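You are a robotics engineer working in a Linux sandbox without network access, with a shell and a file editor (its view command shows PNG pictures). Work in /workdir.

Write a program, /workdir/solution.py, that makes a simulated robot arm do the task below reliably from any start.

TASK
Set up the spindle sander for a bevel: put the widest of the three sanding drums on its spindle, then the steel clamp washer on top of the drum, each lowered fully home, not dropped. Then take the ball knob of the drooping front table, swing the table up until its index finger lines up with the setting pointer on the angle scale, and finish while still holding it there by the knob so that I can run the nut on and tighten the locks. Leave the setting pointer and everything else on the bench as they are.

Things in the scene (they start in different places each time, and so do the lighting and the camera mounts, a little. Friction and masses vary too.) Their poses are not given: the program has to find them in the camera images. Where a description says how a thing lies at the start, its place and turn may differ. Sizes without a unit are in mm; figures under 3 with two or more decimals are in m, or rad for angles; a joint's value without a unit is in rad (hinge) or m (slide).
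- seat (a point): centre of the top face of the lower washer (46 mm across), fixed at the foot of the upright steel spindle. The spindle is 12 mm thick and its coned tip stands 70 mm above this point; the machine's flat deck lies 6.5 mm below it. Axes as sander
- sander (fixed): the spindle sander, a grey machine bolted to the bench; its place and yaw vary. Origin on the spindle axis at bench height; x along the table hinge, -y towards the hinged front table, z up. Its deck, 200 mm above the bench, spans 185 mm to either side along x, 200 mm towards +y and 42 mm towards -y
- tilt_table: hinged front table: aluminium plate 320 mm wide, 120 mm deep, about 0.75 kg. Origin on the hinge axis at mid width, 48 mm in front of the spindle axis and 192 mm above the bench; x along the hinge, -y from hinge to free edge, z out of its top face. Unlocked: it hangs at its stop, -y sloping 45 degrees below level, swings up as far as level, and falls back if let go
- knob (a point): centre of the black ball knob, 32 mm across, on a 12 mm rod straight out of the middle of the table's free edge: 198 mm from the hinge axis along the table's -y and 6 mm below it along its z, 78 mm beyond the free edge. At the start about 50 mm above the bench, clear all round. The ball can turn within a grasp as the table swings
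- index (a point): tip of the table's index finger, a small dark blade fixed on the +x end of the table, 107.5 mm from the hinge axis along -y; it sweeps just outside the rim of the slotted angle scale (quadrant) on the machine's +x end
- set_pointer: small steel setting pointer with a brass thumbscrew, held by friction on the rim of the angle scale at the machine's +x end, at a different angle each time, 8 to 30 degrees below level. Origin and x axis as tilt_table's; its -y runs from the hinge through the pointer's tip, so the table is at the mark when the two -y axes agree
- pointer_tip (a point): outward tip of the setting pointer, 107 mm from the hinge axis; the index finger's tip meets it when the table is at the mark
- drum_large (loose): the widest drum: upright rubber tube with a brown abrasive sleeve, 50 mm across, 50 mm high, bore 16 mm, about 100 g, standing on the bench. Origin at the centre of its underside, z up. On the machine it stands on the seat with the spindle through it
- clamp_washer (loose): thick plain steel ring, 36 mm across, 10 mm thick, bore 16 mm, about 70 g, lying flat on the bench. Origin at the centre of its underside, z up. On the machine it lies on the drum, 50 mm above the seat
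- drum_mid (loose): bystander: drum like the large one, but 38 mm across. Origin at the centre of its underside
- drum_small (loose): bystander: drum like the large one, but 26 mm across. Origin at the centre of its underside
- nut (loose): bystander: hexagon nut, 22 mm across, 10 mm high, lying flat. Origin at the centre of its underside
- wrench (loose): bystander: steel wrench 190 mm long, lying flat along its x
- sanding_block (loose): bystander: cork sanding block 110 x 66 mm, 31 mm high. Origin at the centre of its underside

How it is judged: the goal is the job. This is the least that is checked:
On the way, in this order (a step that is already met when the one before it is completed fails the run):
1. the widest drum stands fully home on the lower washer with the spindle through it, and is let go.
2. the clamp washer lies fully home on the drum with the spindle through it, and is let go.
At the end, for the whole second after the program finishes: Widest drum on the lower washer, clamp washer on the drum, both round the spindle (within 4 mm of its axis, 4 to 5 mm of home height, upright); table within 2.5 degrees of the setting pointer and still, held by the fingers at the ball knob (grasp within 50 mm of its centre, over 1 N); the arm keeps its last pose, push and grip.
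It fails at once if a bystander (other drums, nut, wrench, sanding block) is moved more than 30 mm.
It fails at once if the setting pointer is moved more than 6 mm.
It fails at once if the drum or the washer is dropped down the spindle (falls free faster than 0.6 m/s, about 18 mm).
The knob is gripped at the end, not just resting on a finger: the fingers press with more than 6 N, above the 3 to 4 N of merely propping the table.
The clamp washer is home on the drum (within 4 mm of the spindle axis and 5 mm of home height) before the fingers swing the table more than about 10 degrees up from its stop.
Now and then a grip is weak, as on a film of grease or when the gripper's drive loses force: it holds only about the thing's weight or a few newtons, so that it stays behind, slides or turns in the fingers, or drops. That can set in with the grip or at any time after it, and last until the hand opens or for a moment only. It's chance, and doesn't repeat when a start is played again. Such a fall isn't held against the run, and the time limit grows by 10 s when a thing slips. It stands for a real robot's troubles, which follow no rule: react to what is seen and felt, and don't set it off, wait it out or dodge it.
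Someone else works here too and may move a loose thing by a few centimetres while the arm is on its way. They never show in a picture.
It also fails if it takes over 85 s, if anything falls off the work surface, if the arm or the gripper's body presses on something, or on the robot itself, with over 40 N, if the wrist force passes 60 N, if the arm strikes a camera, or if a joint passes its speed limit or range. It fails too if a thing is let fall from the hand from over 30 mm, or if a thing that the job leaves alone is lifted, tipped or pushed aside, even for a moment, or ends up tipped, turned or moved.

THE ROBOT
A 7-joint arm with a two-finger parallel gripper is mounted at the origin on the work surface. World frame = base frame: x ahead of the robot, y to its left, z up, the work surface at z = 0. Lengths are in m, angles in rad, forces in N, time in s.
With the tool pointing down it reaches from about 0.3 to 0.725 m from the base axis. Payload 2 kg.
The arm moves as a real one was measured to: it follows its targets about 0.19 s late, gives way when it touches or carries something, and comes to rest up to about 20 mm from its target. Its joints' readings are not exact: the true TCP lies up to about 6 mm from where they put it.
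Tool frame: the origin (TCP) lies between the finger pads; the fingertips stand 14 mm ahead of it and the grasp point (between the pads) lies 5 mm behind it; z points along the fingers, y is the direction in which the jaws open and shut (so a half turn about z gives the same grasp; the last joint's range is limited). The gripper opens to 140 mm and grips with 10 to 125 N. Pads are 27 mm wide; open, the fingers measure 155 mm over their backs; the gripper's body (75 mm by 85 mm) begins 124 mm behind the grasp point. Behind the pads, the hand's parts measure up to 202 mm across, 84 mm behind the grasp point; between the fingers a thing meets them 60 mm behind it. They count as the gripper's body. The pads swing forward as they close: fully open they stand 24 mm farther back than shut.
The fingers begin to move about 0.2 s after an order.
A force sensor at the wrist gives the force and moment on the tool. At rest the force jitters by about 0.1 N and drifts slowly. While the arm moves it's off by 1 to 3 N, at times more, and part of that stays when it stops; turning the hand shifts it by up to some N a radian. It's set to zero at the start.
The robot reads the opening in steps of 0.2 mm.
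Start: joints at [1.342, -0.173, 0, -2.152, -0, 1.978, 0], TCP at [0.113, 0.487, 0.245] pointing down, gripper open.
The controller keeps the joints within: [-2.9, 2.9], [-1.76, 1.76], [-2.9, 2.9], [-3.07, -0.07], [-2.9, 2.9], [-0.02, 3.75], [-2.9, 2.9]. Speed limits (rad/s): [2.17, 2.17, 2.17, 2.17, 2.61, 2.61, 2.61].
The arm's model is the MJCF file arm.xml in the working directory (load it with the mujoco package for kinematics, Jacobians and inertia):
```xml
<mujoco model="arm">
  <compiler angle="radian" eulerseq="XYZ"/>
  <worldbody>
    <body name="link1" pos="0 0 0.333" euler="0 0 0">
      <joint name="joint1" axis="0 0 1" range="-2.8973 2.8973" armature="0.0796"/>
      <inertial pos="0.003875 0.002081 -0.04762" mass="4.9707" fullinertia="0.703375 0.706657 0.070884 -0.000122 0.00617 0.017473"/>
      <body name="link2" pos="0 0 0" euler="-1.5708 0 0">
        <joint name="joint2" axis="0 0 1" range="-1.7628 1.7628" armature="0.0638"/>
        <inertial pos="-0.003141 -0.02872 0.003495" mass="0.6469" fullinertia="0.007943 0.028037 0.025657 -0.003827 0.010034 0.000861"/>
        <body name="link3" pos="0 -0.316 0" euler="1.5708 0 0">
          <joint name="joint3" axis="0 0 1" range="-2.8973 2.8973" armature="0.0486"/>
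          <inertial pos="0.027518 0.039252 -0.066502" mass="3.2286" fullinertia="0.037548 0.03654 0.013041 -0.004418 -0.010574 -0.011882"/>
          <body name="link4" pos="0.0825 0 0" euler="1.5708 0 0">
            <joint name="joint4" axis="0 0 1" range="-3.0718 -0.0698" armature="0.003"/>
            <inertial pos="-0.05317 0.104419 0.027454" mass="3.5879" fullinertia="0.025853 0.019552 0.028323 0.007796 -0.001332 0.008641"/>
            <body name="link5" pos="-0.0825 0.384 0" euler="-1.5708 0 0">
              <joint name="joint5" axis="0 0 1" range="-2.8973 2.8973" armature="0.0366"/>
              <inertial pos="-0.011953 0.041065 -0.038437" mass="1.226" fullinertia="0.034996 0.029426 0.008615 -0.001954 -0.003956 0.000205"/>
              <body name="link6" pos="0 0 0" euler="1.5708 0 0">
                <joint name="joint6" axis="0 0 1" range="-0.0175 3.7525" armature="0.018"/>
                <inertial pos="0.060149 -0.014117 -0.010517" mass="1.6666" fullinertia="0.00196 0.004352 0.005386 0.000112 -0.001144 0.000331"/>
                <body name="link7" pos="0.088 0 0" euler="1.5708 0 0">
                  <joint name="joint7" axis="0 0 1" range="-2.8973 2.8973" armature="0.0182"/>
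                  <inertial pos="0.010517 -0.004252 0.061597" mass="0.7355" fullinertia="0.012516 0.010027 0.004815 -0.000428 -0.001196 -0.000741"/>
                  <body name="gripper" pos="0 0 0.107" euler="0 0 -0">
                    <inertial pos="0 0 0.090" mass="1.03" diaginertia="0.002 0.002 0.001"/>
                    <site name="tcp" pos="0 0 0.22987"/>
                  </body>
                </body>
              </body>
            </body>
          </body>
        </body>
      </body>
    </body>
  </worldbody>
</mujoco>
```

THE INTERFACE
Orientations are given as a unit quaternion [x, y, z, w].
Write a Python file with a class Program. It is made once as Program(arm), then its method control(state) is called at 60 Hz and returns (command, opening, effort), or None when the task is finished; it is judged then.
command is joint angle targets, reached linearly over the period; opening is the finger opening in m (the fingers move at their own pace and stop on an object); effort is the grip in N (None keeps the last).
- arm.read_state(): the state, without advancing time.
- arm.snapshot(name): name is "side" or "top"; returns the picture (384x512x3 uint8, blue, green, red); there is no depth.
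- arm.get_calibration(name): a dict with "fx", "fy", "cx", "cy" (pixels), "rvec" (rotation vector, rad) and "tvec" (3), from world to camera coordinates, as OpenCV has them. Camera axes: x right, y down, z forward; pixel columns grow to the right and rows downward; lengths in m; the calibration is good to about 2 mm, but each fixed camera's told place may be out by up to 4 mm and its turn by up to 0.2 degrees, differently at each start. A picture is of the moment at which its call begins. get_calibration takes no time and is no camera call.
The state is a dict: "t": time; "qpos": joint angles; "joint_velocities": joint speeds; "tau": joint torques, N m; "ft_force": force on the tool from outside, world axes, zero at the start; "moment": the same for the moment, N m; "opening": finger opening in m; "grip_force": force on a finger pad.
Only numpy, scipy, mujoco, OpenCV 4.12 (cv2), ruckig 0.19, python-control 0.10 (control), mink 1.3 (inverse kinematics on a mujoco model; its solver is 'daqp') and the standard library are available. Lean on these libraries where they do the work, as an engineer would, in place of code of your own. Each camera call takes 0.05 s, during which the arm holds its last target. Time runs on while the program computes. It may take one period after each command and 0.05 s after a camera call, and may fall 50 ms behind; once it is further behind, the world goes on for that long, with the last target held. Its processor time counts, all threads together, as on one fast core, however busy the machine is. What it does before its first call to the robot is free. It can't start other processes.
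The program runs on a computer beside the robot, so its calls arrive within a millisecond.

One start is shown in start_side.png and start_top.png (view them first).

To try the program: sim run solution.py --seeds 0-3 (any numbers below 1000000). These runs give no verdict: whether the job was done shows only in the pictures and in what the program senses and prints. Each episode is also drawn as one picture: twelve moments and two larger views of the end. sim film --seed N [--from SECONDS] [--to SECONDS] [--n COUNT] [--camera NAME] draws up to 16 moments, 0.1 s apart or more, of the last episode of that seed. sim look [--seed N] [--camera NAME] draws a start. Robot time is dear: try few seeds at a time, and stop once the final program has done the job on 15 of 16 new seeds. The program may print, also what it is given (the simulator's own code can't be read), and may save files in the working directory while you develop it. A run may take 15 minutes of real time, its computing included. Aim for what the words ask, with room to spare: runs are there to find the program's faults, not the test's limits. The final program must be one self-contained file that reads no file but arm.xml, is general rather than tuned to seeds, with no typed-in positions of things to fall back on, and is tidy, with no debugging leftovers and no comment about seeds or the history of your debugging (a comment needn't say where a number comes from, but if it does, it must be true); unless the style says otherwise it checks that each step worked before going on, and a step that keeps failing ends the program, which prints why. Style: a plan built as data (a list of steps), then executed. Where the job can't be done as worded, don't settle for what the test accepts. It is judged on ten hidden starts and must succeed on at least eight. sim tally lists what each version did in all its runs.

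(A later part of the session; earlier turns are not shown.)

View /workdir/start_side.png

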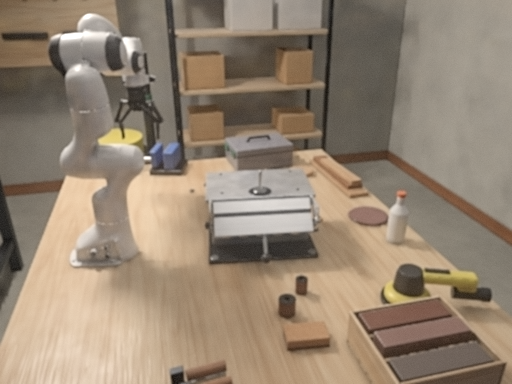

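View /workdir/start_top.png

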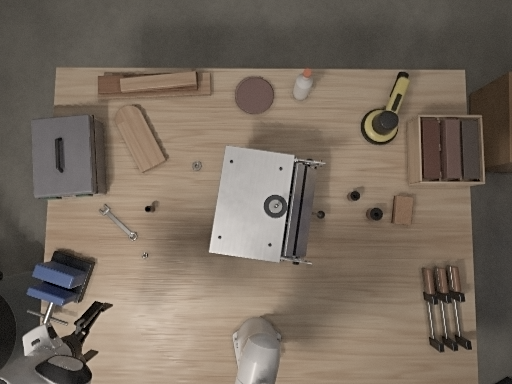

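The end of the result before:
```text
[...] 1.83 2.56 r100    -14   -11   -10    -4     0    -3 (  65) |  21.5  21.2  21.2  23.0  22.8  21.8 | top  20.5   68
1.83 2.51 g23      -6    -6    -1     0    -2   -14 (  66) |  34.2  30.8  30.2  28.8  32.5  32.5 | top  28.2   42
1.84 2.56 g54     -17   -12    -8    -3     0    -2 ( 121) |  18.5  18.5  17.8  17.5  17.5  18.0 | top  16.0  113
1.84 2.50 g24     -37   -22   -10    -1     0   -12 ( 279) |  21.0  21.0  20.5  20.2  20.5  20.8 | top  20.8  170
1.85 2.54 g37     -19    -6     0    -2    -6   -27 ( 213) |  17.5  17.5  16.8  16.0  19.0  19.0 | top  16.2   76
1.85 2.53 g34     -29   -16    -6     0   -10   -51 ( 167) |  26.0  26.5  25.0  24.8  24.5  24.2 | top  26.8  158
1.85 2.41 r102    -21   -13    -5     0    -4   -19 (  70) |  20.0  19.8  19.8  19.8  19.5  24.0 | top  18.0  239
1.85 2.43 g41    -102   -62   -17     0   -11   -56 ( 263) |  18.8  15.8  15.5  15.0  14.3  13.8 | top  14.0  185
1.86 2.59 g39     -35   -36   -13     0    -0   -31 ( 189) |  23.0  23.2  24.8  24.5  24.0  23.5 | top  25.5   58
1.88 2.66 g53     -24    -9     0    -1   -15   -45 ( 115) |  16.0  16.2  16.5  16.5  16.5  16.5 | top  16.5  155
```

```bash
cd /workdir && export OMP_NUM_THREADS=1 OPENBLAS_NUM_THREADS=1 && cat > e18.py <<'P'
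from e17 import *
rp=dataclasses.replace
K=list(D); Ld={k:load(k) for k in K}
def sidev(L): return np.array([weigh_pointer(Ld[k][1],Ld[k][3],Ld[k][4],L) for k in K])
def topv(L): return np.array([weigh_pointer(Ld[k][0],Ld[k][2],Ld[k][4],L) for k in K])
def spreads(L,m): return rp(L,shades=[rp(s,spreads=tuple(np.array(s.spreads)*m)) for s in L.shades])
SV={'base':sidev(FROM_SIDE)}
for n,m in dict(band2=[1,1,2,1,1,1],band4=[1,1,4,1,1,1],acr05=[1,.5,1,1,1,1],acr05band2=[1,.5,2,1,1,1],acr025band2=[1,.25,2,1,1,.5]).items(): SV[n]=sidev(spreads(FROM_SIDE,m))
TV=topv(FROM_TOP)
pickle.dump((K,SV,TV),open('data/V.pk','wb'))
P
python e18.py; cat > e19.py <<'P'
from e17 import *
K,SV,TV=pickle.load(open('data/V.pk','rb'))
def mean(V,k):
    T=1+np.maximum(V.max(1,keepdims=True),0)/k
    p=np.exp((V-V.max(1,keepdims=True))/T); p*=abs(A-A[V.argmax(1)][:,None])<6.5; p/=p.sum(1,keepdims=True); m=p@A; return m,np.sqrt(p@A**2-m**2)
ok=(SV['base'].max(1)>40)&(TV.max(1)>40); print(ok.sum())
sens=np.array([np.linalg.norm(np.diff(load(k)[0].project(scale_arc(load(k)[4],.1876,.0996,ANGLES[SV['base'][i].argmax()]+np.radians([-.5,.5]))),axis=0)) for i,k in enumerate(K)])
for kt in (1e9,20,8):
  t,_=mean(TV,kt)
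  for n,V in SV.items():
    o=[]
    for ks in (1e9,40,20,10,6):
        m,sd=mean(V,ks); r=(t-m)[ok]; o.append(f"{r.mean():5.2f}±{r.std():.2f} px{(r*sens[ok]).std():.3f} sd{sd[ok].mean():.2f}")
    print(kt,f"{n:12}",' | '.join(o))
P
python e19.py
```

```text
52
1000000000.0 base         -1.12±1.94 px0.488 sd0.44 | -1.13±1.80 px0.441 sd0.95 | -1.15±1.76 px0.427 sd1.17 | -1.21±1.73 px0.421 sd1.48 | -1.25±1.73 px0.421 sd1.83
1000000000.0 band2        -1.11±1.95 px0.492 sd0.45 | -1.14±1.82 px0.446 sd0.96 | -1.16±1.77 px0.429 sd1.19 | -1.22±1.74 px0.421 sd1.50 | -1.26±1.74 px0.421 sd1.85
1000000000.0 band4        -1.11±1.96 px0.493 sd0.45 | -1.14±1.83 px0.448 sd0.96 | -1.16±1.77 px0.430 sd1.19 | -1.22±1.74 px0.421 sd1.50 | -1.26±1.74 px0.421 sd1.85
1000000000.0 acr05        -0.88±1.81 px0.454 sd0.43 | -1.01±1.76 px0.431 sd0.87 | -1.06±1.73 px0.422 sd1.09 | -1.12±1.72 px0.416 sd1.43 | -1.16±1.72 px0.417 sd1.80
1000000000.0 acr05band2   -0.95±1.84 px0.461 sd0.45 | -1.01±1.77 px0.433 sd0.88 | -1.06±1.73 px0.422 sd1.11 | -1.12±1.72 px0.415 sd1.45 | -1.17±1.72 px0.416 sd1.82
1000000000.0 acr025band2  -1.15±1.92 px0.480 sd0.28 | -1.06±1.83 px0.454 sd0.63 | -1.04±1.78 px0.441 sd0.86 | -1.05±1.74 px0.424 sd1.25 | -1.07±1.73 px0.417 sd1.69
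20 base         -1.14±1.80 px0.461 sd0.44 | -1.15±1.64 px0.410 sd0.95 | -1.18±1.59 px0.395 sd1.17 | -1.24±1.56 px0.387 sd1.48 | -1.28±1.55 px0.386 sd1.83
20 band2        -1.14±1.82 px0.466 sd0.45 | -1.17±1.67 px0.416 sd0.96 | -1.19±1.60 px0.398 sd1.19 | -1.24±1.57 px0.389 sd1.50 | -1.29±1.56 px0.387 sd1.85
20 band4        -1.14±1.82 px0.467 sd0.45 | -1.17±1.67 px0.418 sd0.96 | -1.19±1.61 px0.399 sd1.19 | -1.25±1.57 px0.389 sd1.50 | -1.29±1.56 px0.387 sd1.85
20 acr05        -0.91±1.65 px0.422 sd0.43 | -1.03±1.58 px0.396 sd0.87 | -1.08±1.54 px0.385 sd1.09 | -1.15±1.53 px0.379 sd1.43 | -1.19±1.53 px0.379 sd1.80
20 acr05band2   -0.98±1.68 px0.428 sd0.45 | -1.04±1.59 px0.399 sd0.88 | -1.08±1.55 px0.386 sd1.11 | -1.15±1.53 px0.379 sd1.45 | -1.20±1.53 px0.379 sd1.82
20 acr025band2  -1.18±1.69 px0.432 sd0.28 | -1.09±1.60 px0.408 sd0.63 | -1.07±1.56 px0.395 sd0.86 | -1.07±1.52 px0.379 sd1.25 | -1.10±1.51 px0.373 sd1.69
8 base         -1.20±1.78 px0.457 sd0.44 | -1.21±1.59 px0.397 sd0.95 | -1.24±1.53 px0.379 sd1.17 | -1.29±1.49 px0.369 sd1.48 | -1.33±1.48 px0.367 sd1.83
8 band2        -1.19±1.80 px0.462 sd0.45 | -1.22±1.62 px0.404 sd0.96 | -1.24±1.55 px0.383 sd1.19 | -1.30±1.50 px0.371 sd1.50 | -1.34±1.49 px0.369 sd1.85
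8 band4        -1.19±1.81 px0.463 sd0.45 | -1.22±1.63 px0.406 sd0.96 | -1.25±1.55 px0.385 sd1.19 | -1.30±1.51 px0.372 sd1.50 | -1.34±1.49 px0.369 sd1.85
8 acr05        -0.96±1.59 px0.402 sd0.43 | -1.09±1.51 px0.377 sd0.87 | -1.14±1.47 px0.366 sd1.09 | -1.20±1.45 px0.359 sd1.43 | -1.24±1.46 px0.358 sd1.80
8 acr05band2   -1.04±1.63 px0.412 sd0.45 | -1.09±1.53 px0.380 sd0.88 | -1.14±1.48 px0.367 sd1.11 | -1.21±1.46 px0.359 sd1.45 | -1.25±1.46 px0.359 sd1.82
8 acr025band2  -1.23±1.60 px0.407 sd0.28 | -1.14±1.52 px0.383 sd0.63 | -1.12±1.48 px0.370 sd0.86 | -1.13±1.44 px0.355 sd1.25 | -1.15±1.43 px0.349 sd1.69
```

```bash
cd /workdir && export OMP_NUM_THREADS=1 OPENBLAS_NUM_THREADS=1 && cat > e20.py <<'P'
from e17 import *
import matplotlib; matplotlib.use('Agg'); import matplotlib.pyplot as plt
np.set_printoptions(precision=2,suppress=True,linewidth=200)
rp=dataclasses.replace
K=list(D); Ld={k:load(k) for k in K}
def sidev(L): return np.array([weigh_pointer(Ld[k][1],Ld[k][3],Ld[k][4],L) for k in K])
def topv(L): return np.array([weigh_pointer(Ld[k][0],Ld[k][2],Ld[k][4],L) for k in K])
def sh(L,d): f=lambda b:(b[0],b[1]+d,*b[2:]); return rp(L,screw=f(L.screw),body=f(L.body))
def mean(V,k):
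    T=1+np.maximum(V.max(1,keepdims=True),0)/k
    p=np.exp((V-V.max(1,keepdims=True))/T); p*=abs(A-A[V.argmax(1)][:,None])<6.5; p/=p.sum(1,keepdims=True); return p@A
fig,ax=plt.subplots(3,6,figsize=(22,11)); out={}
for i,d in enumerate((0,.0006,.0012)):
    S,T=sidev(sh(FROM_SIDE,d)),topv(sh(FROM_TOP,d)); out[d]=(S,T); m,t=mean(S,15),mean(T,10)
    ok=(S.max(1)>40)&(T.max(1)>40); r=(t-m)[ok]; print(d,r.mean(),r.std(),'side',np.sort(m[S.max(1)>40])[[0,1,2,3,4,5,-6,-5,-4,-3,-2,-1]],'top',np.sort(t[T.max(1)>40])[[0,1,2,3,4,5,-3,-2,-1]], S.max(1).sum(),T.max(1).sum())
    P=np.array([[*D[k]['pose'],*(Ld[k][0].position-Ld[k][4].origin)[:2]] for k in K])
    for j,(n,x) in enumerate(zip(('angle','x','y','yaw','camx','camy'),[(m+t)/2,*P.T])): ax[i,j].plot(x[ok],r,'o'); ax[i,j].set_title(n); ax[i,j].grid()
pickle.dump((K,out),open('data/V2.pk','wb'))
plt.tight_layout(); plt.savefig('pics/a.png',dpi=70)
P
python e20.py
```

View /workdir/pics/a.png

```text
0 -1.244816304360153 1.515139554814669 side [ 6.8   8.87  9.08  9.24  9.28  9.39 28.51 28.9  29.04 29.69 31.02 31.32] top [ 5.76  6.71  7.94  8.08  8.86  8.91 28.16 28.72 29.96] 10242.766013410026 10242.358393270404
0.0006 -0.37656089065229426 1.5266911421702682 side [ 6.46  8.67  8.93  9.04  9.07  9.25 28.19 28.62 28.76 29.23 30.8  30.95] top [ 7.23  7.73  8.57  8.85  9.54  9.69 28.58 28.94 30.43] 10198.859512698658 10029.210309657472
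0.0012 0.4428677798651794 1.805463280602394 side [ 6.14  8.47  8.74  8.79  8.95  9.12 27.88 28.33 28.46 28.82 30.52 30.53] top [ 8.82  9.02  9.16  9.66  9.68 10.18 28.65 29.15 30.88] 10154.401927841498 9688.957041433021
```

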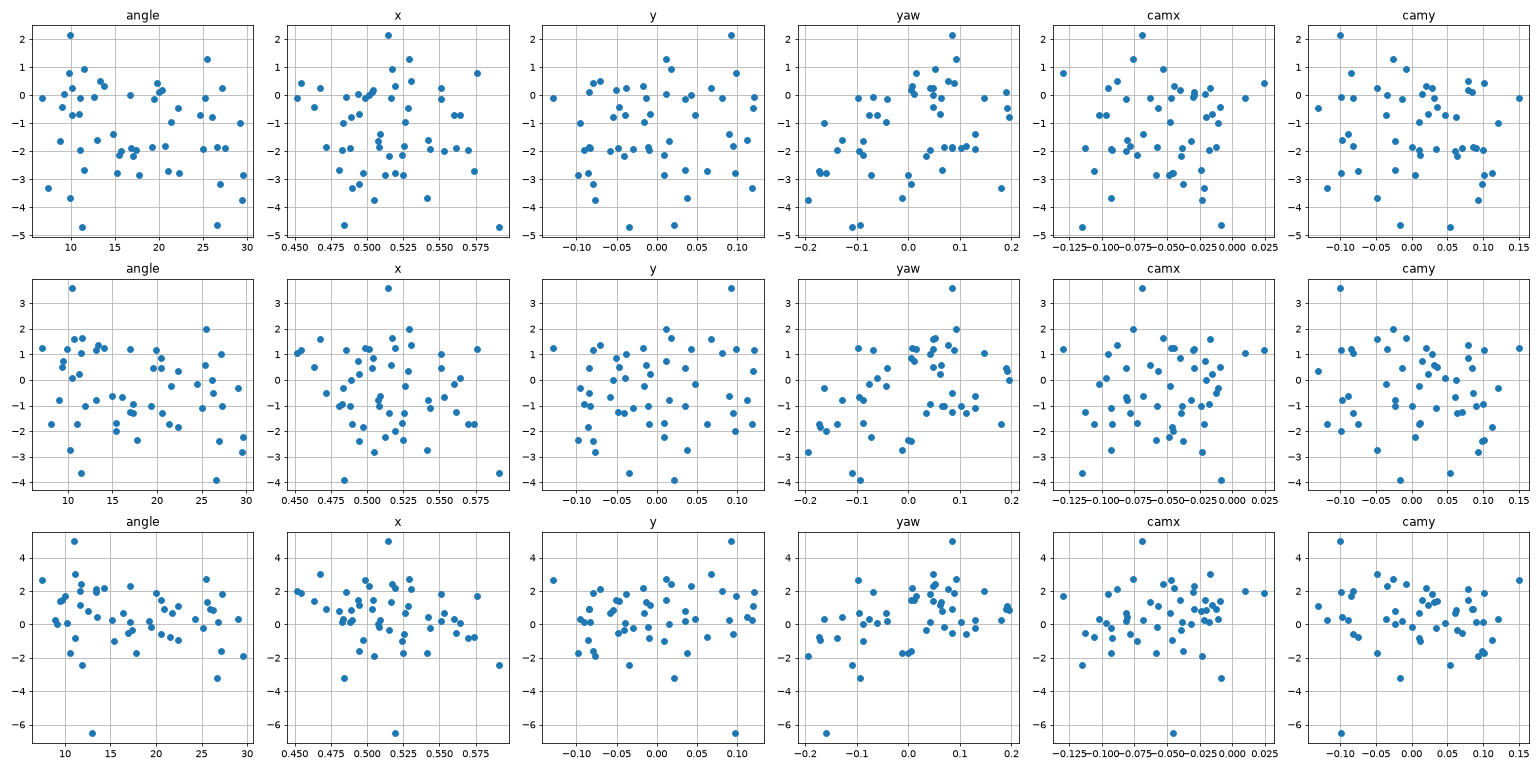

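```bash
cd /workdir && export OMP_NUM_THREADS=1 OPENBLAS_NUM_THREADS=1 && cp solution.py sol_v1.py && python - <<'P'
t=open('solution.py').read()
def rep(a,b):
    global t
    assert t.count(a)==1,(t.count(a),a)
    t=t.replace(a,b)
rep("screw=(0.1849, 0.0995, 1.22, 1.16), body=(0.1783, 0.1011,","screw=(0.1849, 0.1001, 1.22, 1.16), body=(0.1783, 0.1017,")
rep("screw=(0.1876, 0.0996, 0.78, 0.52), body=(0.1832, 0.0991,","screw=(0.1876, 0.1002, 0.78, 0.52), body=(0.1832, 0.0997,")
rep("error=0.66","error=0.5"); rep("error=2.24","error=1.5")
rep("    total = 0\n","    level = np.exp(np.linspace(-1.6, 2.4, 15))[:, None]         # the clutter's strength varies by scene\n    level_cost = len(pixels) * np.log(level) + (np.log(level) / 0.7) ** 2\n    evidence = 0        # log-likelihood of each angle, less that of no pointer at all\n")
a=t.index("        level = np.exp(np.linspace(-1.6"); b=t.index("def pointer_angle")
t=t[:a]+'''        variance = strength + level[..., None]
        misfit = (((rest ** 2).sum(1) - (explained / variance).sum(2)) / level
                  + np.log(variance / level[..., None]).sum(2))
        bare_misfit = ((values @ whiten) ** 2).sum() / level
        evidence += logsumexp(-(misfit + level_cost) / 2, axis=0) - logsumexp(-(bare_misfit + level_cost) / 2)
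    # The blobs only resemble shiny brass, so a clear sighting fixes the angle less sharply than
    # the figures say; a faint one may be a shadow and not the pointer at all.
    clarity = max(evidence.max(), 0)
    chance = np.exp((evidence - evidence.max()) / (1 + clarity / 15))
    doubt = 0.001 + np.exp(-clarity / 20)
    width = np.radians(look.error) / (ANGLES[1] - ANGLES[0])
    return np.log(gaussian_filter1d(chance, width, mode="constant") + doubt * chance.mean())


'''+t[b:]
rep('''(0.6 * weigh_pointer(self.side, side, self.sander, FROM_SIDE)
                                + 0.8 * weigh_pointer(self.top''','''(SIDE_SHARE * weigh_pointer(self.side, side, self.sander, FROM_SIDE)
                                + weigh_pointer(self.top''')
rep("self.pointer_weights + 0.6 * second","self.pointer_weights + SIDE_SHARE * second")
rep("SWING_SPEED = 0.4\n","SIDE_SHARE = 0.6        # weight of each of two side readings of the pointer, which share most errors\nSWING_SPEED = 0.4\n")
open('solution.py','w').write(t)
P
cat > e21.py <<'P'
import pickle,numpy as np,time
D=pickle.load(open('data/D.pk','rb')); res={}
for f in ('sol_v1.py','solution.py'):
    g={'__name__':'builtins'}; exec(open(f).read(),g); wt=.8 if 'v1' in f else 1
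    for k,d in D.items():
        top,side=g['Camera'](d['cal']['top'],g['TOP_ZOOM']),g['Camera'](d['cal']['side']); side.centre=d['centre']; s=g['Sander'](*d['pose'])
        a=g['weigh_pointer'](side,d['S'].astype('f4'),s,g['FROM_SIDE']); b=g['weigh_pointer'](top,d['T'].astype('f4'),s,g['FROM_TOP'])
        c=a if d['S2'] is None else g['weigh_pointer'](side,d['S2'].astype('f4'),s,g['FROM_SIDE'])
        m,ch=g['pointer_angle'](.6*(a+c)+wt*b); res.setdefault(k,[]).extend([np.degrees(m),ch,np.degrees(g['pointer_angle'](a)[0]),np.degrees(g['pointer_angle'](b)[0])])
for k,r in sorted(res.items(),key=lambda kv:kv[1][4]): print(f"{k:5} old {r[0]:5.1f} ({r[1]:.2f}) new {r[4]:5.1f} ({r[5]:.2f}) d {r[4]-r[0]:5.1f}  side {r[6]:5.1f} top {r[7]:5.1f}", '<<' if abs(r[4]-r[0])>1.2 else '')
P
python e21.py
```

```text
g31   old   8.2 (1.00) new   8.3 (1.00) d   0.1  side   8.4 top   9.2 
g35   old   9.7 (1.00) new   9.0 (1.00) d  -0.8  side   9.5 top   9.0 
g49   old   9.3 (1.00) new   9.2 (1.00) d  -0.2  side   9.1 top   9.8 
g29   old   9.3 (1.00) new   9.2 (1.00) d  -0.1  side   9.4 top   9.5 
g20   old   9.0 (1.00) new   9.3 (1.00) d   0.3  side   9.3 top   9.9 
r105  old   9.1 (1.00) new   9.7 (0.98) d   0.5  side   9.5 top  10.5 
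r107  old   9.5 (1.00) new  10.3 (0.99) d   0.7  side   9.4 top  12.2 
g38   old   9.4 (1.00) new  10.3 (0.99) d   0.9  side   9.9 top  11.3 
r108  old  10.9 (1.00) new  10.6 (0.99) d  -0.4  side  10.3 top  11.0 
r106  old  10.1 (1.00) new  10.8 (0.94) d   0.6  side  11.5 top   9.5 
r111  old  10.4 (1.00) new  11.1 (0.95) d   0.7  side  11.1 top  11.2 
g46   old  10.7 (1.00) new  11.1 (0.98) d   0.4  side  10.7 top  12.5 
g10   old  12.0 (0.99) new  11.4 (0.94) d  -0.7  side  11.8 top   9.7 
r103  old  12.0 (1.00) new  11.5 (0.94) d  -0.4  side  10.9 top  12.0 
g55   old  12.6 (1.00) new  12.4 (0.97) d  -0.2  side  12.4 top  12.3 
g51   old  13.2 (0.99) new  12.6 (0.99) d  -0.7  side  13.3 top   9.8 
g18   old  11.8 (0.98) new  12.7 (0.92) d   0.9  side  11.3 top  14.3 
g1    old  12.4 (0.99) new  13.1 (0.96) d   0.8  side  12.7 top  13.8 
r109  old  12.6 (0.99) new  13.3 (0.92) d   0.6  side  12.5 top  14.3 
g12   old  13.8 (0.98) new  13.3 (0.95) d  -0.5  side  13.6 top  12.2 
g43   old  13.1 (0.99) new  13.5 (0.95) d   0.4  side  12.8 top  15.0 
r104  old  13.4 (1.00) new  13.7 (0.98) d   0.3  side  13.4 top  15.0 
g41   old  15.1 (1.00) new  15.1 (0.99) d  -0.0  side  15.3 top  14.5 
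g4    old  14.7 (0.98) new  15.2 (0.91) d   0.5  side  14.2 top  17.0 
g5    old  16.2 (1.00) new  15.8 (0.95) d  -0.3  side  16.2 top  14.7 
g47   old  16.5 (1.00) new  15.9 (0.92) d  -0.7  side  16.5 top  15.3 
g33   old  16.2 (0.99) new  16.1 (0.96) d  -0.1  side  16.3 top  15.8 
g53   old  16.6 (1.00) new  16.5 (0.99) d  -0.0  side  16.3 top  17.7 
g37   old  16.4 (0.95) new  16.7 (0.94) d   0.3  side  17.3 top  16.3 
g8    old  17.3 (1.00) new  16.9 (0.98) d  -0.4  side  17.4 top  15.3 
g54   old  17.3 (1.00) new  17.1 (0.96) d  -0.2  side  17.8 top  16.7 
g3    old  19.9 (1.00) new  17.1 (0.88) d  -2.8  side  17.8 top  17.0 <<
g32   old  19.4 (0.99) new  18.0 (0.97) d  -1.5  side  19.0 top  16.7 <<
k206  old   8.8 (0.72) new  18.3 (0.71) d   9.5  side   9.2 top  18.3 <<
k201  old  16.0 (0.88) new  18.9 (0.73) d   2.9  side  15.2 top  19.8 <<
r102  old  19.5 (1.00) new  19.3 (0.99) d  -0.2  side  19.5 top  18.7 
g36   old  18.3 (1.00) new  19.4 (0.89) d   1.0  side  18.9 top  20.2 
g25   old  19.2 (0.94) new  19.5 (0.85) d   0.3  side  18.9 top  20.7 
g26   old  19.5 (1.00) new  19.7 (0.99) d   0.2  side  19.3 top  20.8 
g28   old  19.6 (1.00) new  20.2 (0.97) d   0.5  side  20.1 top  20.7 
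g24   old  20.2 (1.00) new  20.3 (0.99) d   0.1  side  20.0 top  21.0 
g14   old  20.6 (1.00) new  20.6 (0.87) d  -0.0  side  20.1 top  23.5 
g15   old  20.6 (0.98) new  20.6 (0.95) d  -0.0  side  21.2 top  19.7 
g6    old  21.6 (1.00) new  21.4 (0.96) d  -0.2  side  21.7 top  21.0 
r100  old  22.8 (0.99) new  21.9 (0.93) d  -0.9  side  22.3 top  20.8 
g50   old  22.3 (0.99) new  22.3 (0.95) d   0.0  side  22.2 top  22.5 
g2    old  23.5 (0.99) new  22.6 (0.94) d  -0.9  side  23.2 top  21.7 
g39   old  24.7 (1.00) new  24.7 (0.96) d  -0.0  side  24.7 top  25.0 
g27   old  27.3 (0.99) new  24.9 (0.88) d  -2.4  side  26.4 top  23.5 <<
g16   old  24.9 (1.00) new  24.9 (0.98) d   0.0  side  24.5 top  27.1 
g34   old  24.8 (1.00) new  25.0 (0.84) d   0.2  side  24.7 top  26.6 
g45   old  26.1 (0.99) new  25.4 (0.95) d  -0.8  side  25.8 top  24.7 
g17   old  25.9 (1.00) new  25.8 (0.93) d  -0.1  side  25.3 top  26.2 
g48   old  29.3 (1.00) new  25.9 (0.87) d  -3.4  side  25.4 top  26.2 <<
g44   old  27.4 (1.00) new  26.7 (0.90) d  -0.8  side  26.9 top  26.2 
g30   old  26.4 (1.00) new  26.9 (0.97) d   0.5  side  26.6 top  27.7 
r110  old  28.9 (1.00) new  27.1 (0.95) d  -1.7  side  28.2 top  25.7 <<
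g9    old  29.6 (1.00) new  27.3 (0.88) d  -2.2  side  28.0 top  27.0 <<
g42   old  26.5 (0.94) new  27.4 (0.59) d   0.9  side  25.7 top  28.8 
g13   old  28.6 (0.99) new  27.4 (0.94) d  -1.2  side  28.2 top  24.7 
g11   old  28.4 (0.88) new  27.9 (0.85) d  -0.5  side  28.6 top  26.5 
g40   old  28.0 (1.00) new  28.0 (0.98) d  -0.0  side  27.5 top  28.4 
g7    old  28.4 (0.99) new  28.2 (0.90) d  -0.2  side  28.0 top  28.2 
g19   old  28.9 (0.99) new  28.4 (0.97) d  -0.5  side  28.6 top  27.0 
g52   old  29.2 (1.00) new  28.6 (1.00) d  -0.6  side  28.7 top  27.7 
g22   old  29.0 (1.00) new  28.6 (0.98) d  -0.4  side  28.2 top  28.5 
g23   old  28.8 (1.00) new  28.6 (1.00) d  -0.2  side  28.6 top  28.3 
g21   old  29.6 (1.00) new  29.0 (1.00) d  -0.6  side  28.7 top  28.4 
g0    old  29.3 (1.00) new  29.0 (0.93) d  -0.3  side  28.7 top  28.4 
r101  old  29.5 (1.00) new  29.4 (1.00) d  -0.1  side  28.5 top  28.9
```

```bash
cd /workdir && export OMP_NUM_THREADS=1 OPENBLAS_NUM_THREADS=1 && python - <<'P'
import pickle,numpy as np,matplotlib; matplotlib.use('Agg'); import matplotlib.pyplot as plt
K,out=pickle.load(open('data/V2.pk','rb')); S,T=out[.0006]; A=np.arange(3,36.01,.25)
idx=np.argsort(S.max(1))[:12]; fig,ax=plt.subplots(3,4,figsize=(18,11))
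for X,i in zip(ax.ravel(),idx):
    X.plot(A,S[i],'c'); X.plot(A,(T[i]-T[i].max())/(1+max(T[i].max(),0)/15)+S[i].max(),'r'); X.set_title(f'{K[i]} top bf {T[i].max():.0f}'); X.grid(); X.set_ylim(S[i].max()-45,S[i].max()+2)
plt.tight_layout(); plt.savefig('pics/a.png',dpi=70)
P
```

View /workdir/pics/a.png

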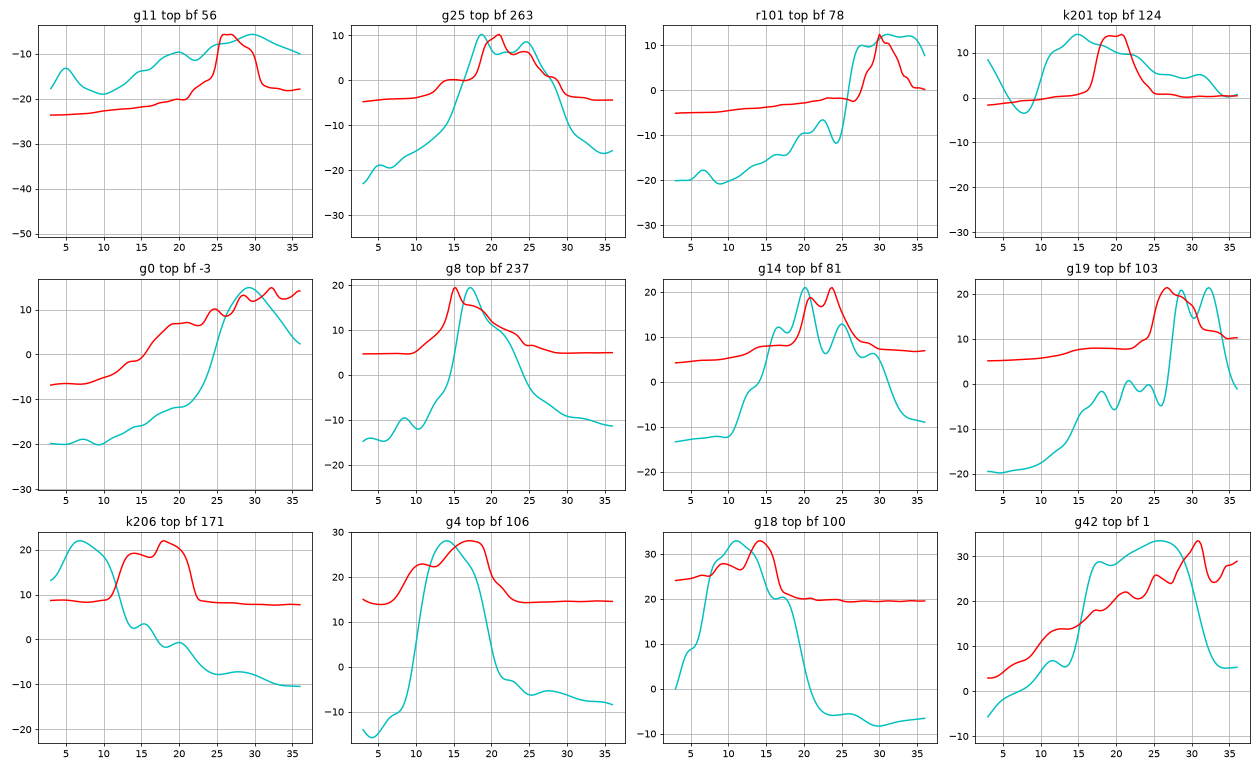

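```bash
cd /workdir && sed -n '/^def weigh_pointer/,/^def slot_places/p' solution.py; awk 'length>120{print FNR": "length}' solution.py; sim run solution.py --seeds 210-215 | tee -a final2_logs.txt | grep -v -E "printed:|drawn"
```

```text
def weigh_pointer(camera, image, sander, look):
    """Log-likelihood of each of ANGLES, from a picture with the table at its stop."""
    track = scale_arc(sander, 0.186, 0.1, ANGLES)
    middle = track[len(track) // 2]
    pixels = (np.round(camera.project(middle)) + grid(spread(16, 1), spread(16, 1), [0])[:, :2]).astype(int)
    beyond = beyond_scale(camera, sander, pixels, 0.175, 0.103, 0.198)
    used = (cdist(pixels, camera.project(track)).min(1) < 4.5) & (beyond > -1)
    pixels, colours = pixels[used], image[pixels[used, 1], pixels[used, 0]].astype(float)
    colours /= np.median(colours[beyond[used] > 2], axis=0)
    channels = (colours.mean(1) - 1, colours[:, 2] - colours[:, 0])

    def picture_axes(point, direction):
        along = camera.project(point + 0.001 * direction) - camera.project(point)
        return np.array([along, [-along[1], along[0]]]).T / np.linalg.norm(along)

    def blob(x, radius, length, width, angles=ANGLES):
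        offsets = pixels - camera.project(scale_arc(sander, x, radius, angles))[:, None]
        u, v = np.moveaxis(offsets @ picture_axes(middle, sander.axes[:, 0]) / [length, width], -1, 0)
        return np.exp(-(u * u + v * v) / 2), u, v

    (screw, u, v), (body, _, w) = blob(*look.screw), blob(*look.body)
    shapes = np.stack([screw, screw * v, screw * (v * v - 1), screw * u, body, body * w], axis=1)
    scale = ndtr(-beyond_scale(camera, sander, pixels, *look.scale) / look.blur)
    lock = blob(*look.lock, np.radians(look.lock_angle))[0][0] * (1 - scale)
    behind = camera.position + (middle - camera.position) * camera.position[2] / (camera.position[2] - middle[2])
    in_grain = pixels @ picture_axes(behind, np.array([0, 1, 0])) / look.grain_lengths
    near, shadow, smooth, rough, on_lock = (np.exp(-cdist(pixels, pixels, "sqeuclidean") / 2 / length ** 2)
                                            for length in (1, *look.lengths))
    level = np.exp(np.linspace(-1.6, 2.4, 15))[:, None]         # the clutter's strength varies by scene
    level_cost = len(pixels) * np.log(level) + (np.log(level) / 0.7) ** 2
    evidence = 0        # log-likelihood of each angle, less that of no pointer at all
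    for values, s in zip(channels, look.shades):
        clutter = (0.001 + s.noise[0] ** 2 * np.eye(len(pixels)) + s.noise[1] ** 2 * near
                   + s.grain ** 2 * np.exp(-cdist(in_grain, in_grain)) + s.shadow ** 2 * shadow
                   + np.outer(scale, scale) * (s.scale[0] ** 2 * (1 + smooth) + s.scale[1] ** 2 * rough)
                   + np.outer(lock, lock) * s.lock ** 2 * on_lock)
        whiten = np.linalg.inv(np.linalg.cholesky(clutter)).T
        rest = (values - s.means[0] * screw - s.means[1] * body) @ whiten
        free = (shapes * np.array(s.spreads)[:, None]) @ whiten
        strength, modes = np.linalg.eigh(free @ free.transpose(0, 2, 1))
        explained = ((free @ rest[..., None]) * modes).sum(1) ** 2
        variance = strength + level[..., None]
        misfit = (((rest ** 2).sum(1) - (explained / variance).sum(2)) / level
                  + np.log(variance / level[..., None]).sum(2))
        bare_misfit = ((values @ whiten) ** 2).sum() / level
        evidence += logsumexp(-(misfit + level_cost) / 2, axis=0) - logsumexp(-(bare_misfit + level_cost) / 2)
    # The blobs only resemble shiny brass, so a clear sighting fixes the angle less sharply than
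    # the figures say; a faint one may be a shadow and not the pointer at all.
    clarity = max(evidence.max(), 0)
    chance = np.exp((evidence - evidence.max()) / (1 + clarity / 15))
    doubt = 0.001 + np.exp(-clarity / 20)
    width = np.radians(look.error) / (ANGLES[1] - ANGLES[0])
    return np.log(gaussian_filter1d(chance, width, mode="constant") + doubt * chance.mean())


def pointer_angle(weights):
    """The angle most likely to be within two degrees of the pointer, and how likely that is."""
    chance = np.exp(weights - weights.max()) * (abs(ANGLES - POINTER_RANGE.mean()) <= np.ptp(POINTER_RANGE) / 2 + 1e-6)
    near = (abs(ANGLES[:, None] - ANGLES) <= np.radians(2.01)) * chance / chance.sum()
    best = near[near.sum(1).argmax()]
    return best @ ANGLES / best.sum(), best.sum()


def slot_places(camera, image, sander, xs, angle):
seed 210: ran (39.81 s, 0.62 s of it while the program computed)
  peaks (forces smoothed over 0.04 s; joint_speed as a share of its limit): {'wrist_N': 10.67, 'joint_speed': 0.72}; upsets: ['drum_large was moved 23 mm at 3.7 s']
    The pointer is 20.8 degrees below level (confidence 0.98).
    The table is at 20.6 degrees by feel, 20.0 by camera; grip 60 N.
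    Drum and washer are home; holding the table at the mark.
seed 211: ran (42.73 s, 0.53 s of it while the program computed)
  peaks (forces smoothed over 0.04 s; joint_speed as a share of its limit): {'wrist_N': 11.0, 'joint_speed': 0.72}; upsets: ['drum_large was moved 22 mm at 3.5 s']
    The pointer is 28.4 degrees below level (confidence 0.97).
    The table is at 28.2 degrees by feel, 28.3 by camera; grip 59 N.
    Drum and washer are home; holding the table at the mark.
seed 212: ran (43.3 s, 1.0 s of it while the program computed)
  peaks (forces smoothed over 0.04 s; joint_speed as a share of its limit): {'wrist_N': 9.79, 'joint_speed': 0.69}
    The pointer is 23.4 degrees below level (confidence 0.84).
    The table is at 23.1 degrees by feel, 22.7 by camera; grip 61 N.
    Drum and washer are home; holding the table at the mark.
seed 213: ran (39.95 s, 0.5 s of it while the program computed)
  peaks (forces smoothed over 0.04 s; joint_speed as a share of its limit): {'wrist_N': 7.59, 'joint_speed': 0.52}
    The pointer is 13.9 degrees below level (confidence 0.99).
    The table is at 13.7 degrees by feel, 13.7 by camera; grip 60 N.
    Drum and washer are home; holding the table at the mark.
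seed 214: ran (52.26 s, 0.72 s of it while the program computed)
  peaks (forces smoothed over 0.04 s; joint_speed as a share of its limit): {'wrist_N': 9.83, 'joint_speed': 0.72}; upsets: ['drum_large was moved 24 mm at 4.2 s']
    27.5 s: could not feel for the spindle with the washer: the grip has gone weak.
    The pointer is 26.9 degrees below level (confidence 1.00).
    The table is at 26.7 degrees by feel, 27.2 by camera; grip 59 N.
    Drum and washer are home; holding the table at the mark.
seed 215: ran (56.97 s, 0.65 s of it while the program computed)
  peaks (forces smoothed over 0.04 s; joint_speed as a share of its limit): {'wrist_N': 9.84, 'joint_speed': 0.68}; upsets: ['drum_large was moved 25 mm at 4.2 s']
    12.8 s: could not feel for the spindle with the drum: the grip has gone weak.
    The pointer is 9.7 degrees below level (confidence 1.00).
    The table is at 9.4 degrees by feel, 8.5 by camera; grip 59 N.
    Drum and washer are home; holding the table at the mark.
6 run
```

```bash
cd /workdir && sim run solution.py --seeds 216-220 | tee -a final2_logs.txt | grep -v -E "printed:|drawn"
```

```text
seed 216: ran (39.45 s, 0.82 s of it while the program computed)
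  peaks (forces smoothed over 0.04 s; joint_speed as a share of its limit): {'wrist_N': 9.13, 'joint_speed': 0.65}; upsets: ['drum_large was moved 17 mm at 3.6 s']
    The pointer is 27.9 degrees below level (confidence 0.96).
    The table is at 27.6 degrees by feel, 27.3 by camera; grip 59 N.
    Drum and washer are home; holding the table at the mark.
seed 217: ran (40.69 s, 0.76 s of it while the program computed)
  peaks (forces smoothed over 0.04 s; joint_speed as a share of its limit): {'wrist_N': 9.61, 'joint_speed': 0.48}
    The pointer is 9.0 degrees below level (confidence 1.00).
    The table is at 8.7 degrees by feel, 9.5 by camera; grip 59 N.
    Drum and washer are home; holding the table at the mark.
seed 218: ran (40.3 s, 0.6 s of it while the program computed)
  peaks (forces smoothed over 0.04 s; joint_speed as a share of its limit): {'wrist_N': 9.3, 'joint_speed': 0.56}; upsets: ['drum_large was moved 30 mm at 3.5 s']
    The pointer is 13.1 degrees below level (confidence 0.98).
    The table is at 12.8 degrees by feel, 12.5 by camera; grip 60 N.
    Drum and washer are home; holding the table at the mark.
seed 219: ran (41.24 s, 0.33 s of it while the program computed)
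  peaks (forces smoothed over 0.04 s; joint_speed as a share of its limit): {'wrist_N': 9.1, 'joint_speed': 0.51}; upsets: ['drum_large was moved 19 mm at 3.0 s']
    The pointer is 26.1 degrees below level (confidence 0.99).
    The table is at 25.9 degrees by feel, 26.0 by camera; grip 60 N.
    Drum and washer are home; holding the table at the mark.
seed 220: ran (41.35 s, 0.4 s of it while the program computed)
  peaks (forces smoothed over 0.04 s; joint_speed as a share of its limit): {'wrist_N': 8.9, 'joint_speed': 0.69}
    The pointer is 25.3 degrees below level (confidence 0.58).
    The table is at 25.1 degrees by feel, 25.5 by camera; grip 61 N.
    Drum and washer are home; holding the table at the mark.
5 run
```

```bash
cd /workdir && sim run solution.py --seeds 221-225 | tee -a final2_logs.txt | grep -v -E "printed:|drawn"; sim tally | tail -6
```

```text
seed 221: ran (41.24 s, 0.44 s of it while the program computed)
  peaks (forces smoothed over 0.04 s; joint_speed as a share of its limit): {'wrist_N': 10.33, 'joint_speed': 0.7}; upsets: ['drum_large was moved 17 mm at 4.2 s']
    The pointer is 18.6 degrees below level (confidence 0.97).
    The table is at 18.3 degrees by feel, 17.9 by camera; grip 61 N.
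    Drum and washer are home; holding the table at the mark.
seed 222: ran (42.31 s, 0.49 s of it while the program computed)
  peaks (forces smoothed over 0.04 s; joint_speed as a share of its limit): {'wrist_N': 9.94, 'joint_speed': 0.7}; upsets: ['drum_large was moved 31 mm at 4.6 s']
    The pointer is 10.9 degrees below level (confidence 0.98).
    The table is at 10.6 degrees by feel, 11.2 by camera; grip 59 N.
    Drum and washer are home; holding the table at the mark.
seed 223: ran (43.01 s, 0.78 s of it while the program computed)
  peaks (forces smoothed over 0.04 s; joint_speed as a share of its limit): {'wrist_N': 8.99, 'joint_speed': 0.69}; upsets: ['drum_large was moved 23 mm at 4.6 s']
    The pointer is 11.5 degrees below level (confidence 0.99).
    The table is at 11.2 degrees by feel, 11.3 by camera; grip 62 N.
    Drum and washer are home; holding the table at the mark.
seed 224: ran (40.15 s, 0.73 s of it while the program computed)
  peaks (forces smoothed over 0.04 s; joint_speed as a share of its limit): {'wrist_N': 9.4, 'joint_speed': 0.6}
    The pointer is 17.0 degrees below level (confidence 0.98).
    The table is at 16.7 degrees by feel, 17.0 by camera; grip 60 N.
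    Drum and washer are home; holding the table at the mark.
seed 225: ran (39.33 s, 0.4 s of it while the program computed)
  peaks (forces smoothed over 0.04 s; joint_speed as a share of its limit): {'wrist_N': 9.68, 'joint_speed': 0.65}; upsets: ['drum_large was moved 20 mm at 3.2 s']
    The pointer is 26.0 degrees below level (confidence 0.98).
    The table is at 25.8 degrees by feel, 26.1 by camera; grip 61 N.
    Drum and washer are home; holding the table at the mark.
5 run
version 11, dev.py: 3 runs, on seeds 4,8,12; peak wrist force 11 N, highest fall 261 mm, largest shift of a thing to be left alone 4 mm
version 12, dev.py: 8 runs, on seeds 100-107; peak wrist force 14 N, highest fall 0 mm, largest shift of a thing to be left alone 0 mm
version 13, dev.py: 4 runs, on seeds 103,108-110; peak wrist force 12 N, highest fall 0 mm, largest shift of a thing to be left alone 0 mm
version 14, dev.py: 1 runs, on seeds 111; peak wrist force 9 N, highest fall 18 mm, largest shift of a thing to be left alone 0 mm
version 15, solution.py: 10 runs, on seeds 200-209; peak wrist force 11 N, highest fall 0 mm, largest shift of a thing to be left alone 0 mm
version 16, solution.py as it stands: 16 runs, on seeds 210-225; peak wrist force 11 N, highest fall 0 mm, largest shift of a thing to be left alone 0 mm
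```

```bash
cd /workdir && python - <<'P'
import glob,cv2,numpy as np
tiles=[];z=[]
for s in range(210,226):
    im=cv2.imread(sorted(glob.glob(f'pics/film_*_{s}.png'))[-1]); top=im[675:,:600]; side=im[675:,600:]
    a=cv2.resize(top[110:300,200:450],None,fx=1.3,fy=1.3,interpolation=cv2.INTER_CUBIC); b=cv2.resize(side[140:330,220:430],None,fx=1.3,fy=1.3,interpolation=cv2.INTER_CUBIC)
    r=np.hstack([a,b]); cv2.putText(r,str(s),(5,22),0,.7,(0,255,255),2); tiles.append(r)
tiles+=[tiles[0]*0]*2
cv2.imwrite('pics/z.png',np.vstack([np.hstack(tiles[i:i+3]) for i in range(0,18,3)]))
P
```

View /workdir/pics/z.png

```bash
cd /workdir && grep -n -E "open\(|\.xml|import |print\(" solution.py; sed -n '/^# -* the job/,$p' solution.py | sed -n '1,60p'; sed -n '/^def execute/,$p' solution.py
```

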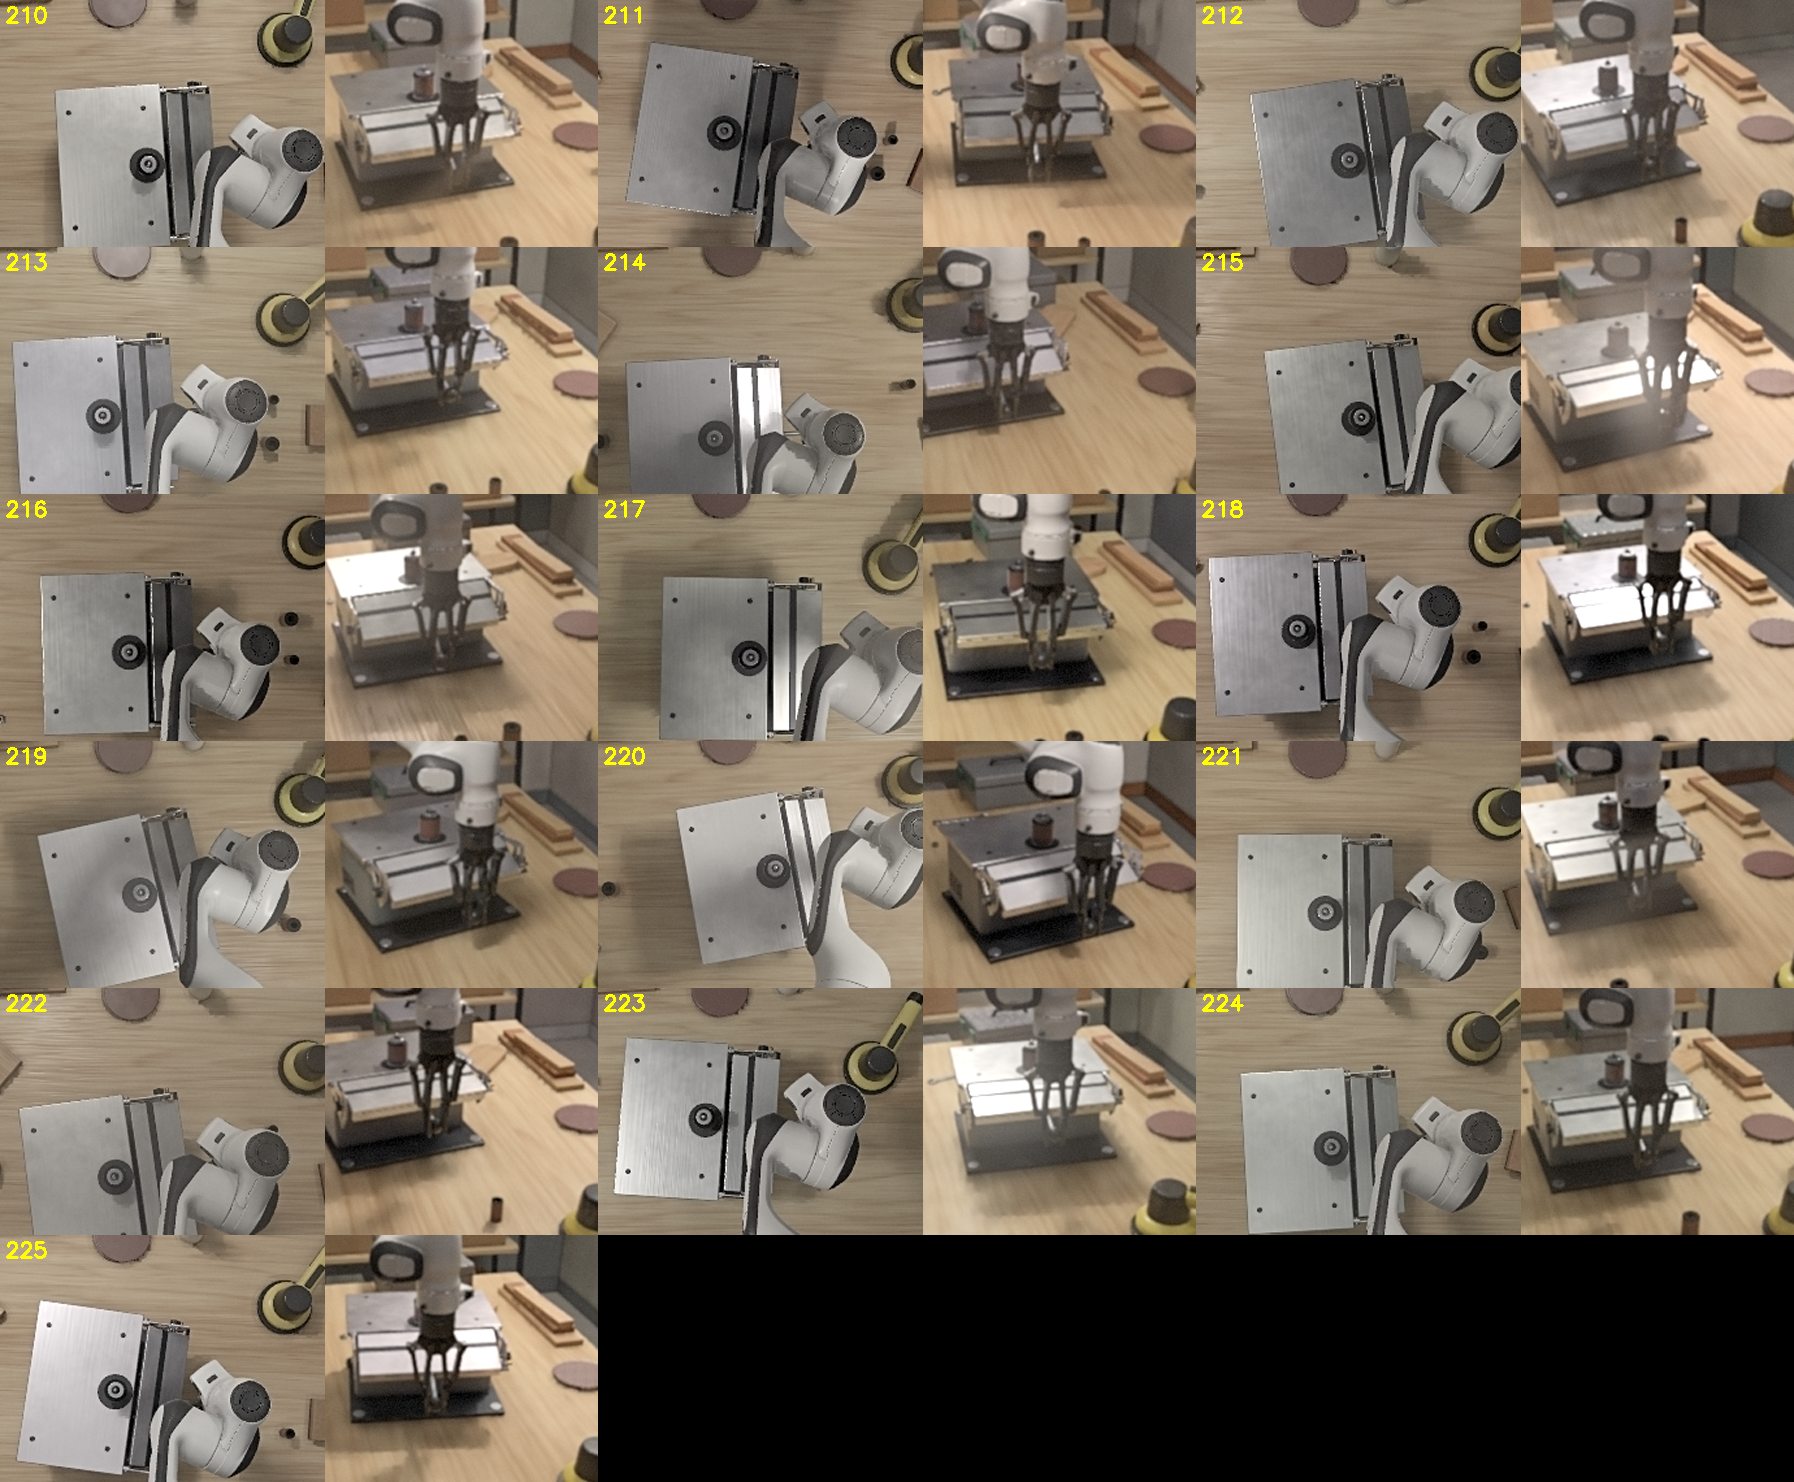

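```text
7:from collections import Counter, deque
8:from dataclasses import dataclass
10:import cv2
11:import mink
12:import mujoco
13:import numpy as np
14:import ruckig
15:from scipy.ndimage import gaussian_filter1d, map_coordinates
16:from scipy.optimize import least_squares
17:from scipy.spatial import ConvexHull
18:from scipy.spatial.distance import cdist
19:from scipy.spatial.transform import Rotation
20:from scipy.special import logsumexp, ndtr
792:    def open(self, opening):
1101:        yield from robot.open(2 * part.radius + 0.025)
1122:            print(f"The pointer is {np.degrees(self.mark):.1f} degrees below level (confidence {chance:.2f}).")
1134:        print(f"The table is at {np.degrees(self.felt_angle()):.1f} degrees by feel, "
1165:        yield from robot.open(robot.last_opening)
1211:            print(f"{job.robot.state['t']:.1f} s: could not {failed}: {why}.")
1213:                print("Giving up: that step keeps failing.")
1216:    print("Drum and washer are home; holding the table at the mark.")
1222:        self.model = mujoco.MjModel.from_xml_path("arm.xml")
# ---------------------------------------------------------------- the job

TRAVEL_Z = 0.30         # fingertip height that clears the spindle and all that stands on the bench
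LOOK_Z = 0.12           # fingertip height for the last look before a grasp on the bench
ABOVE_THINGS = 0.075    # fingertip height, above the surface, that clears the loose things
PART_GRIP, KNOB_GRIP = 45.0, 60.0
SIDE_SHARE = 0.6        # weight of each of two side readings of the pointer, which share most errors
SWING_SPEED = 0.4
SAG = np.radians(0.5)   # the arm gives this much under the table's weight
SPARE_PLACE = (0.0, 0.12, 0.0)      # on the deck, for setting a part down to grip it afresh
# Poses in which the arm leaves the bench in view of the top camera.
PARK_LEFT, PARK_RIGHT = np.array([[0.2, 0.45, TRAVEL_Z, 1.5, 0.0], [0.2, -0.45, TRAVEL_Z, -0.5, 0.0]])


def plan_grasp(sander, distance, foot, radius):
    """The (pose, opening) astride a round thing that leaves the hand the most room."""
    yaws = np.arctan2(foot[1], foot[0]) + np.arange(-0.7, np.pi - 0.7, np.radians(6))
    best = (-np.inf, None, None)
    for gap in (0.009, 0.013, 0.018):
        opening = 2 * (radius + gap)
        sweep = np.linspace(radius, opening / 2 + PAD_THICKNESS, 4)
        pads = grid([-PAD_HALF, 0, PAD_HALF], np.r_[sweep, -sweep], [0])
        for tilt in np.radians([0, -6, 6, -12, 12]):
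            axes = np.array([hand_axes(yaw, tilt).T for yaw in yaws])
            hand = foot + hand_outline(opening) @ axes
            beside_machine = (hand[..., 2] > 0.03) & (foot[2] < DECK_Z)
            machine = np.where(beside_machine, sander.clearance(hand), 1)
            room = np.c_[distance(foot + pads @ axes).min(1), machine.min(1) - 0.003, np.full(len(yaws), gap)]
            score = -np.exp(-room / 0.006).sum(1) - 0.5 * abs(tilt) - 0.004 * abs(yaws - np.median(yaws))
            if score.max() > best[0]:
                best = (score.max(), np.r_[foot, yaws[score.argmax()], tilt], opening)
    return best[1:]


class Job:
    """The steps of the plan, and what they have found out."""

    def __init__(self, arm, robot):
        self.arm, self.robot = arm, robot
        self.top, self.side = Camera(arm.get_calibration("top"), TOP_ZOOM), Camera(arm.get_calibration("side"))
        self.sander = self.view = self.first_picture = None
        self.bare_seat = None           # brightness of the lower washer against the dark ring
        self.pointer_weights = None     # evidence on the pointer's angle from the first pictures
        self.mark = None                # the pointer's angle
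        self.at_stop = None             # side picture with the knob in hand and the table at its stop
        self.seen_error = 0.0           # how far off the mark the camera last saw the held table
        self.seen = {}                  # part -> (foot, clutter map) from the latest look at it
        self.lifted, self.mounted = set(), set()    # parts that have been picked up; that are home
        self.correction = np.zeros(3)   # where the arm feels the spindle, less where the camera saw it
        self.held = self.hang = None    # the part last gripped, and how far it hangs below the fingertips
        self.along_pads = None          # direction in which that grasp could not centre it
        self.touches = []               # (direction, offset) pairs from which the correction is solved
        self.spindle_aside = 0.0        # the spindle's x in the sander's frame, as the arm feels it
        self.knob_offset = None         # fingertips less knob centre, while the knob is held

    # Looking.

    def picture(self, name, frames):
        return np.mean([self.arm.snapshot(name) for _ in range(frames)], axis=0, dtype=np.float32)

def execute(plan, job):
    """Run the steps in order; after a failure, recover and go back to the step named for it."""
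    names = [step.name for step in plan]
    failures, index, upset = Counter(), 0, False
    while index < len(plan):
        step = plan[index]
        try:
            if upset:
                yield from job.recover()
                upset = False
            if step.part not in job.mounted:
                yield from step.action(job, *([step.part] if step.part else []))
            index += 1
        except StepFailed as why:
            failed = "put things down and back off" if upset else step.name
            failures[failed] += 1
            print(f"{job.robot.state['t']:.1f} s: could not {failed}: {why}.")
            if failures[failed] >= MAX_FAILURES:
                print("Giving up: that step keeps failing.")
                return
            index, upset = names.index(step.retry_from or step.name), True
    print("Drum and washer are home; holding the table at the mark.")


class Program:
    def __init__(self, arm):
        self.arm = arm
        self.model = mujoco.MjModel.from_xml_path("arm.xml")
        self.robot = self.commands = None

    def control(self, state):
        if self.robot is None:
            self.robot = Robot(self.model, state)
            self.commands = execute(PLAN, Job(self.arm, self.robot))
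        self.robot.sense(state)
        return next(self.commands, None)
```

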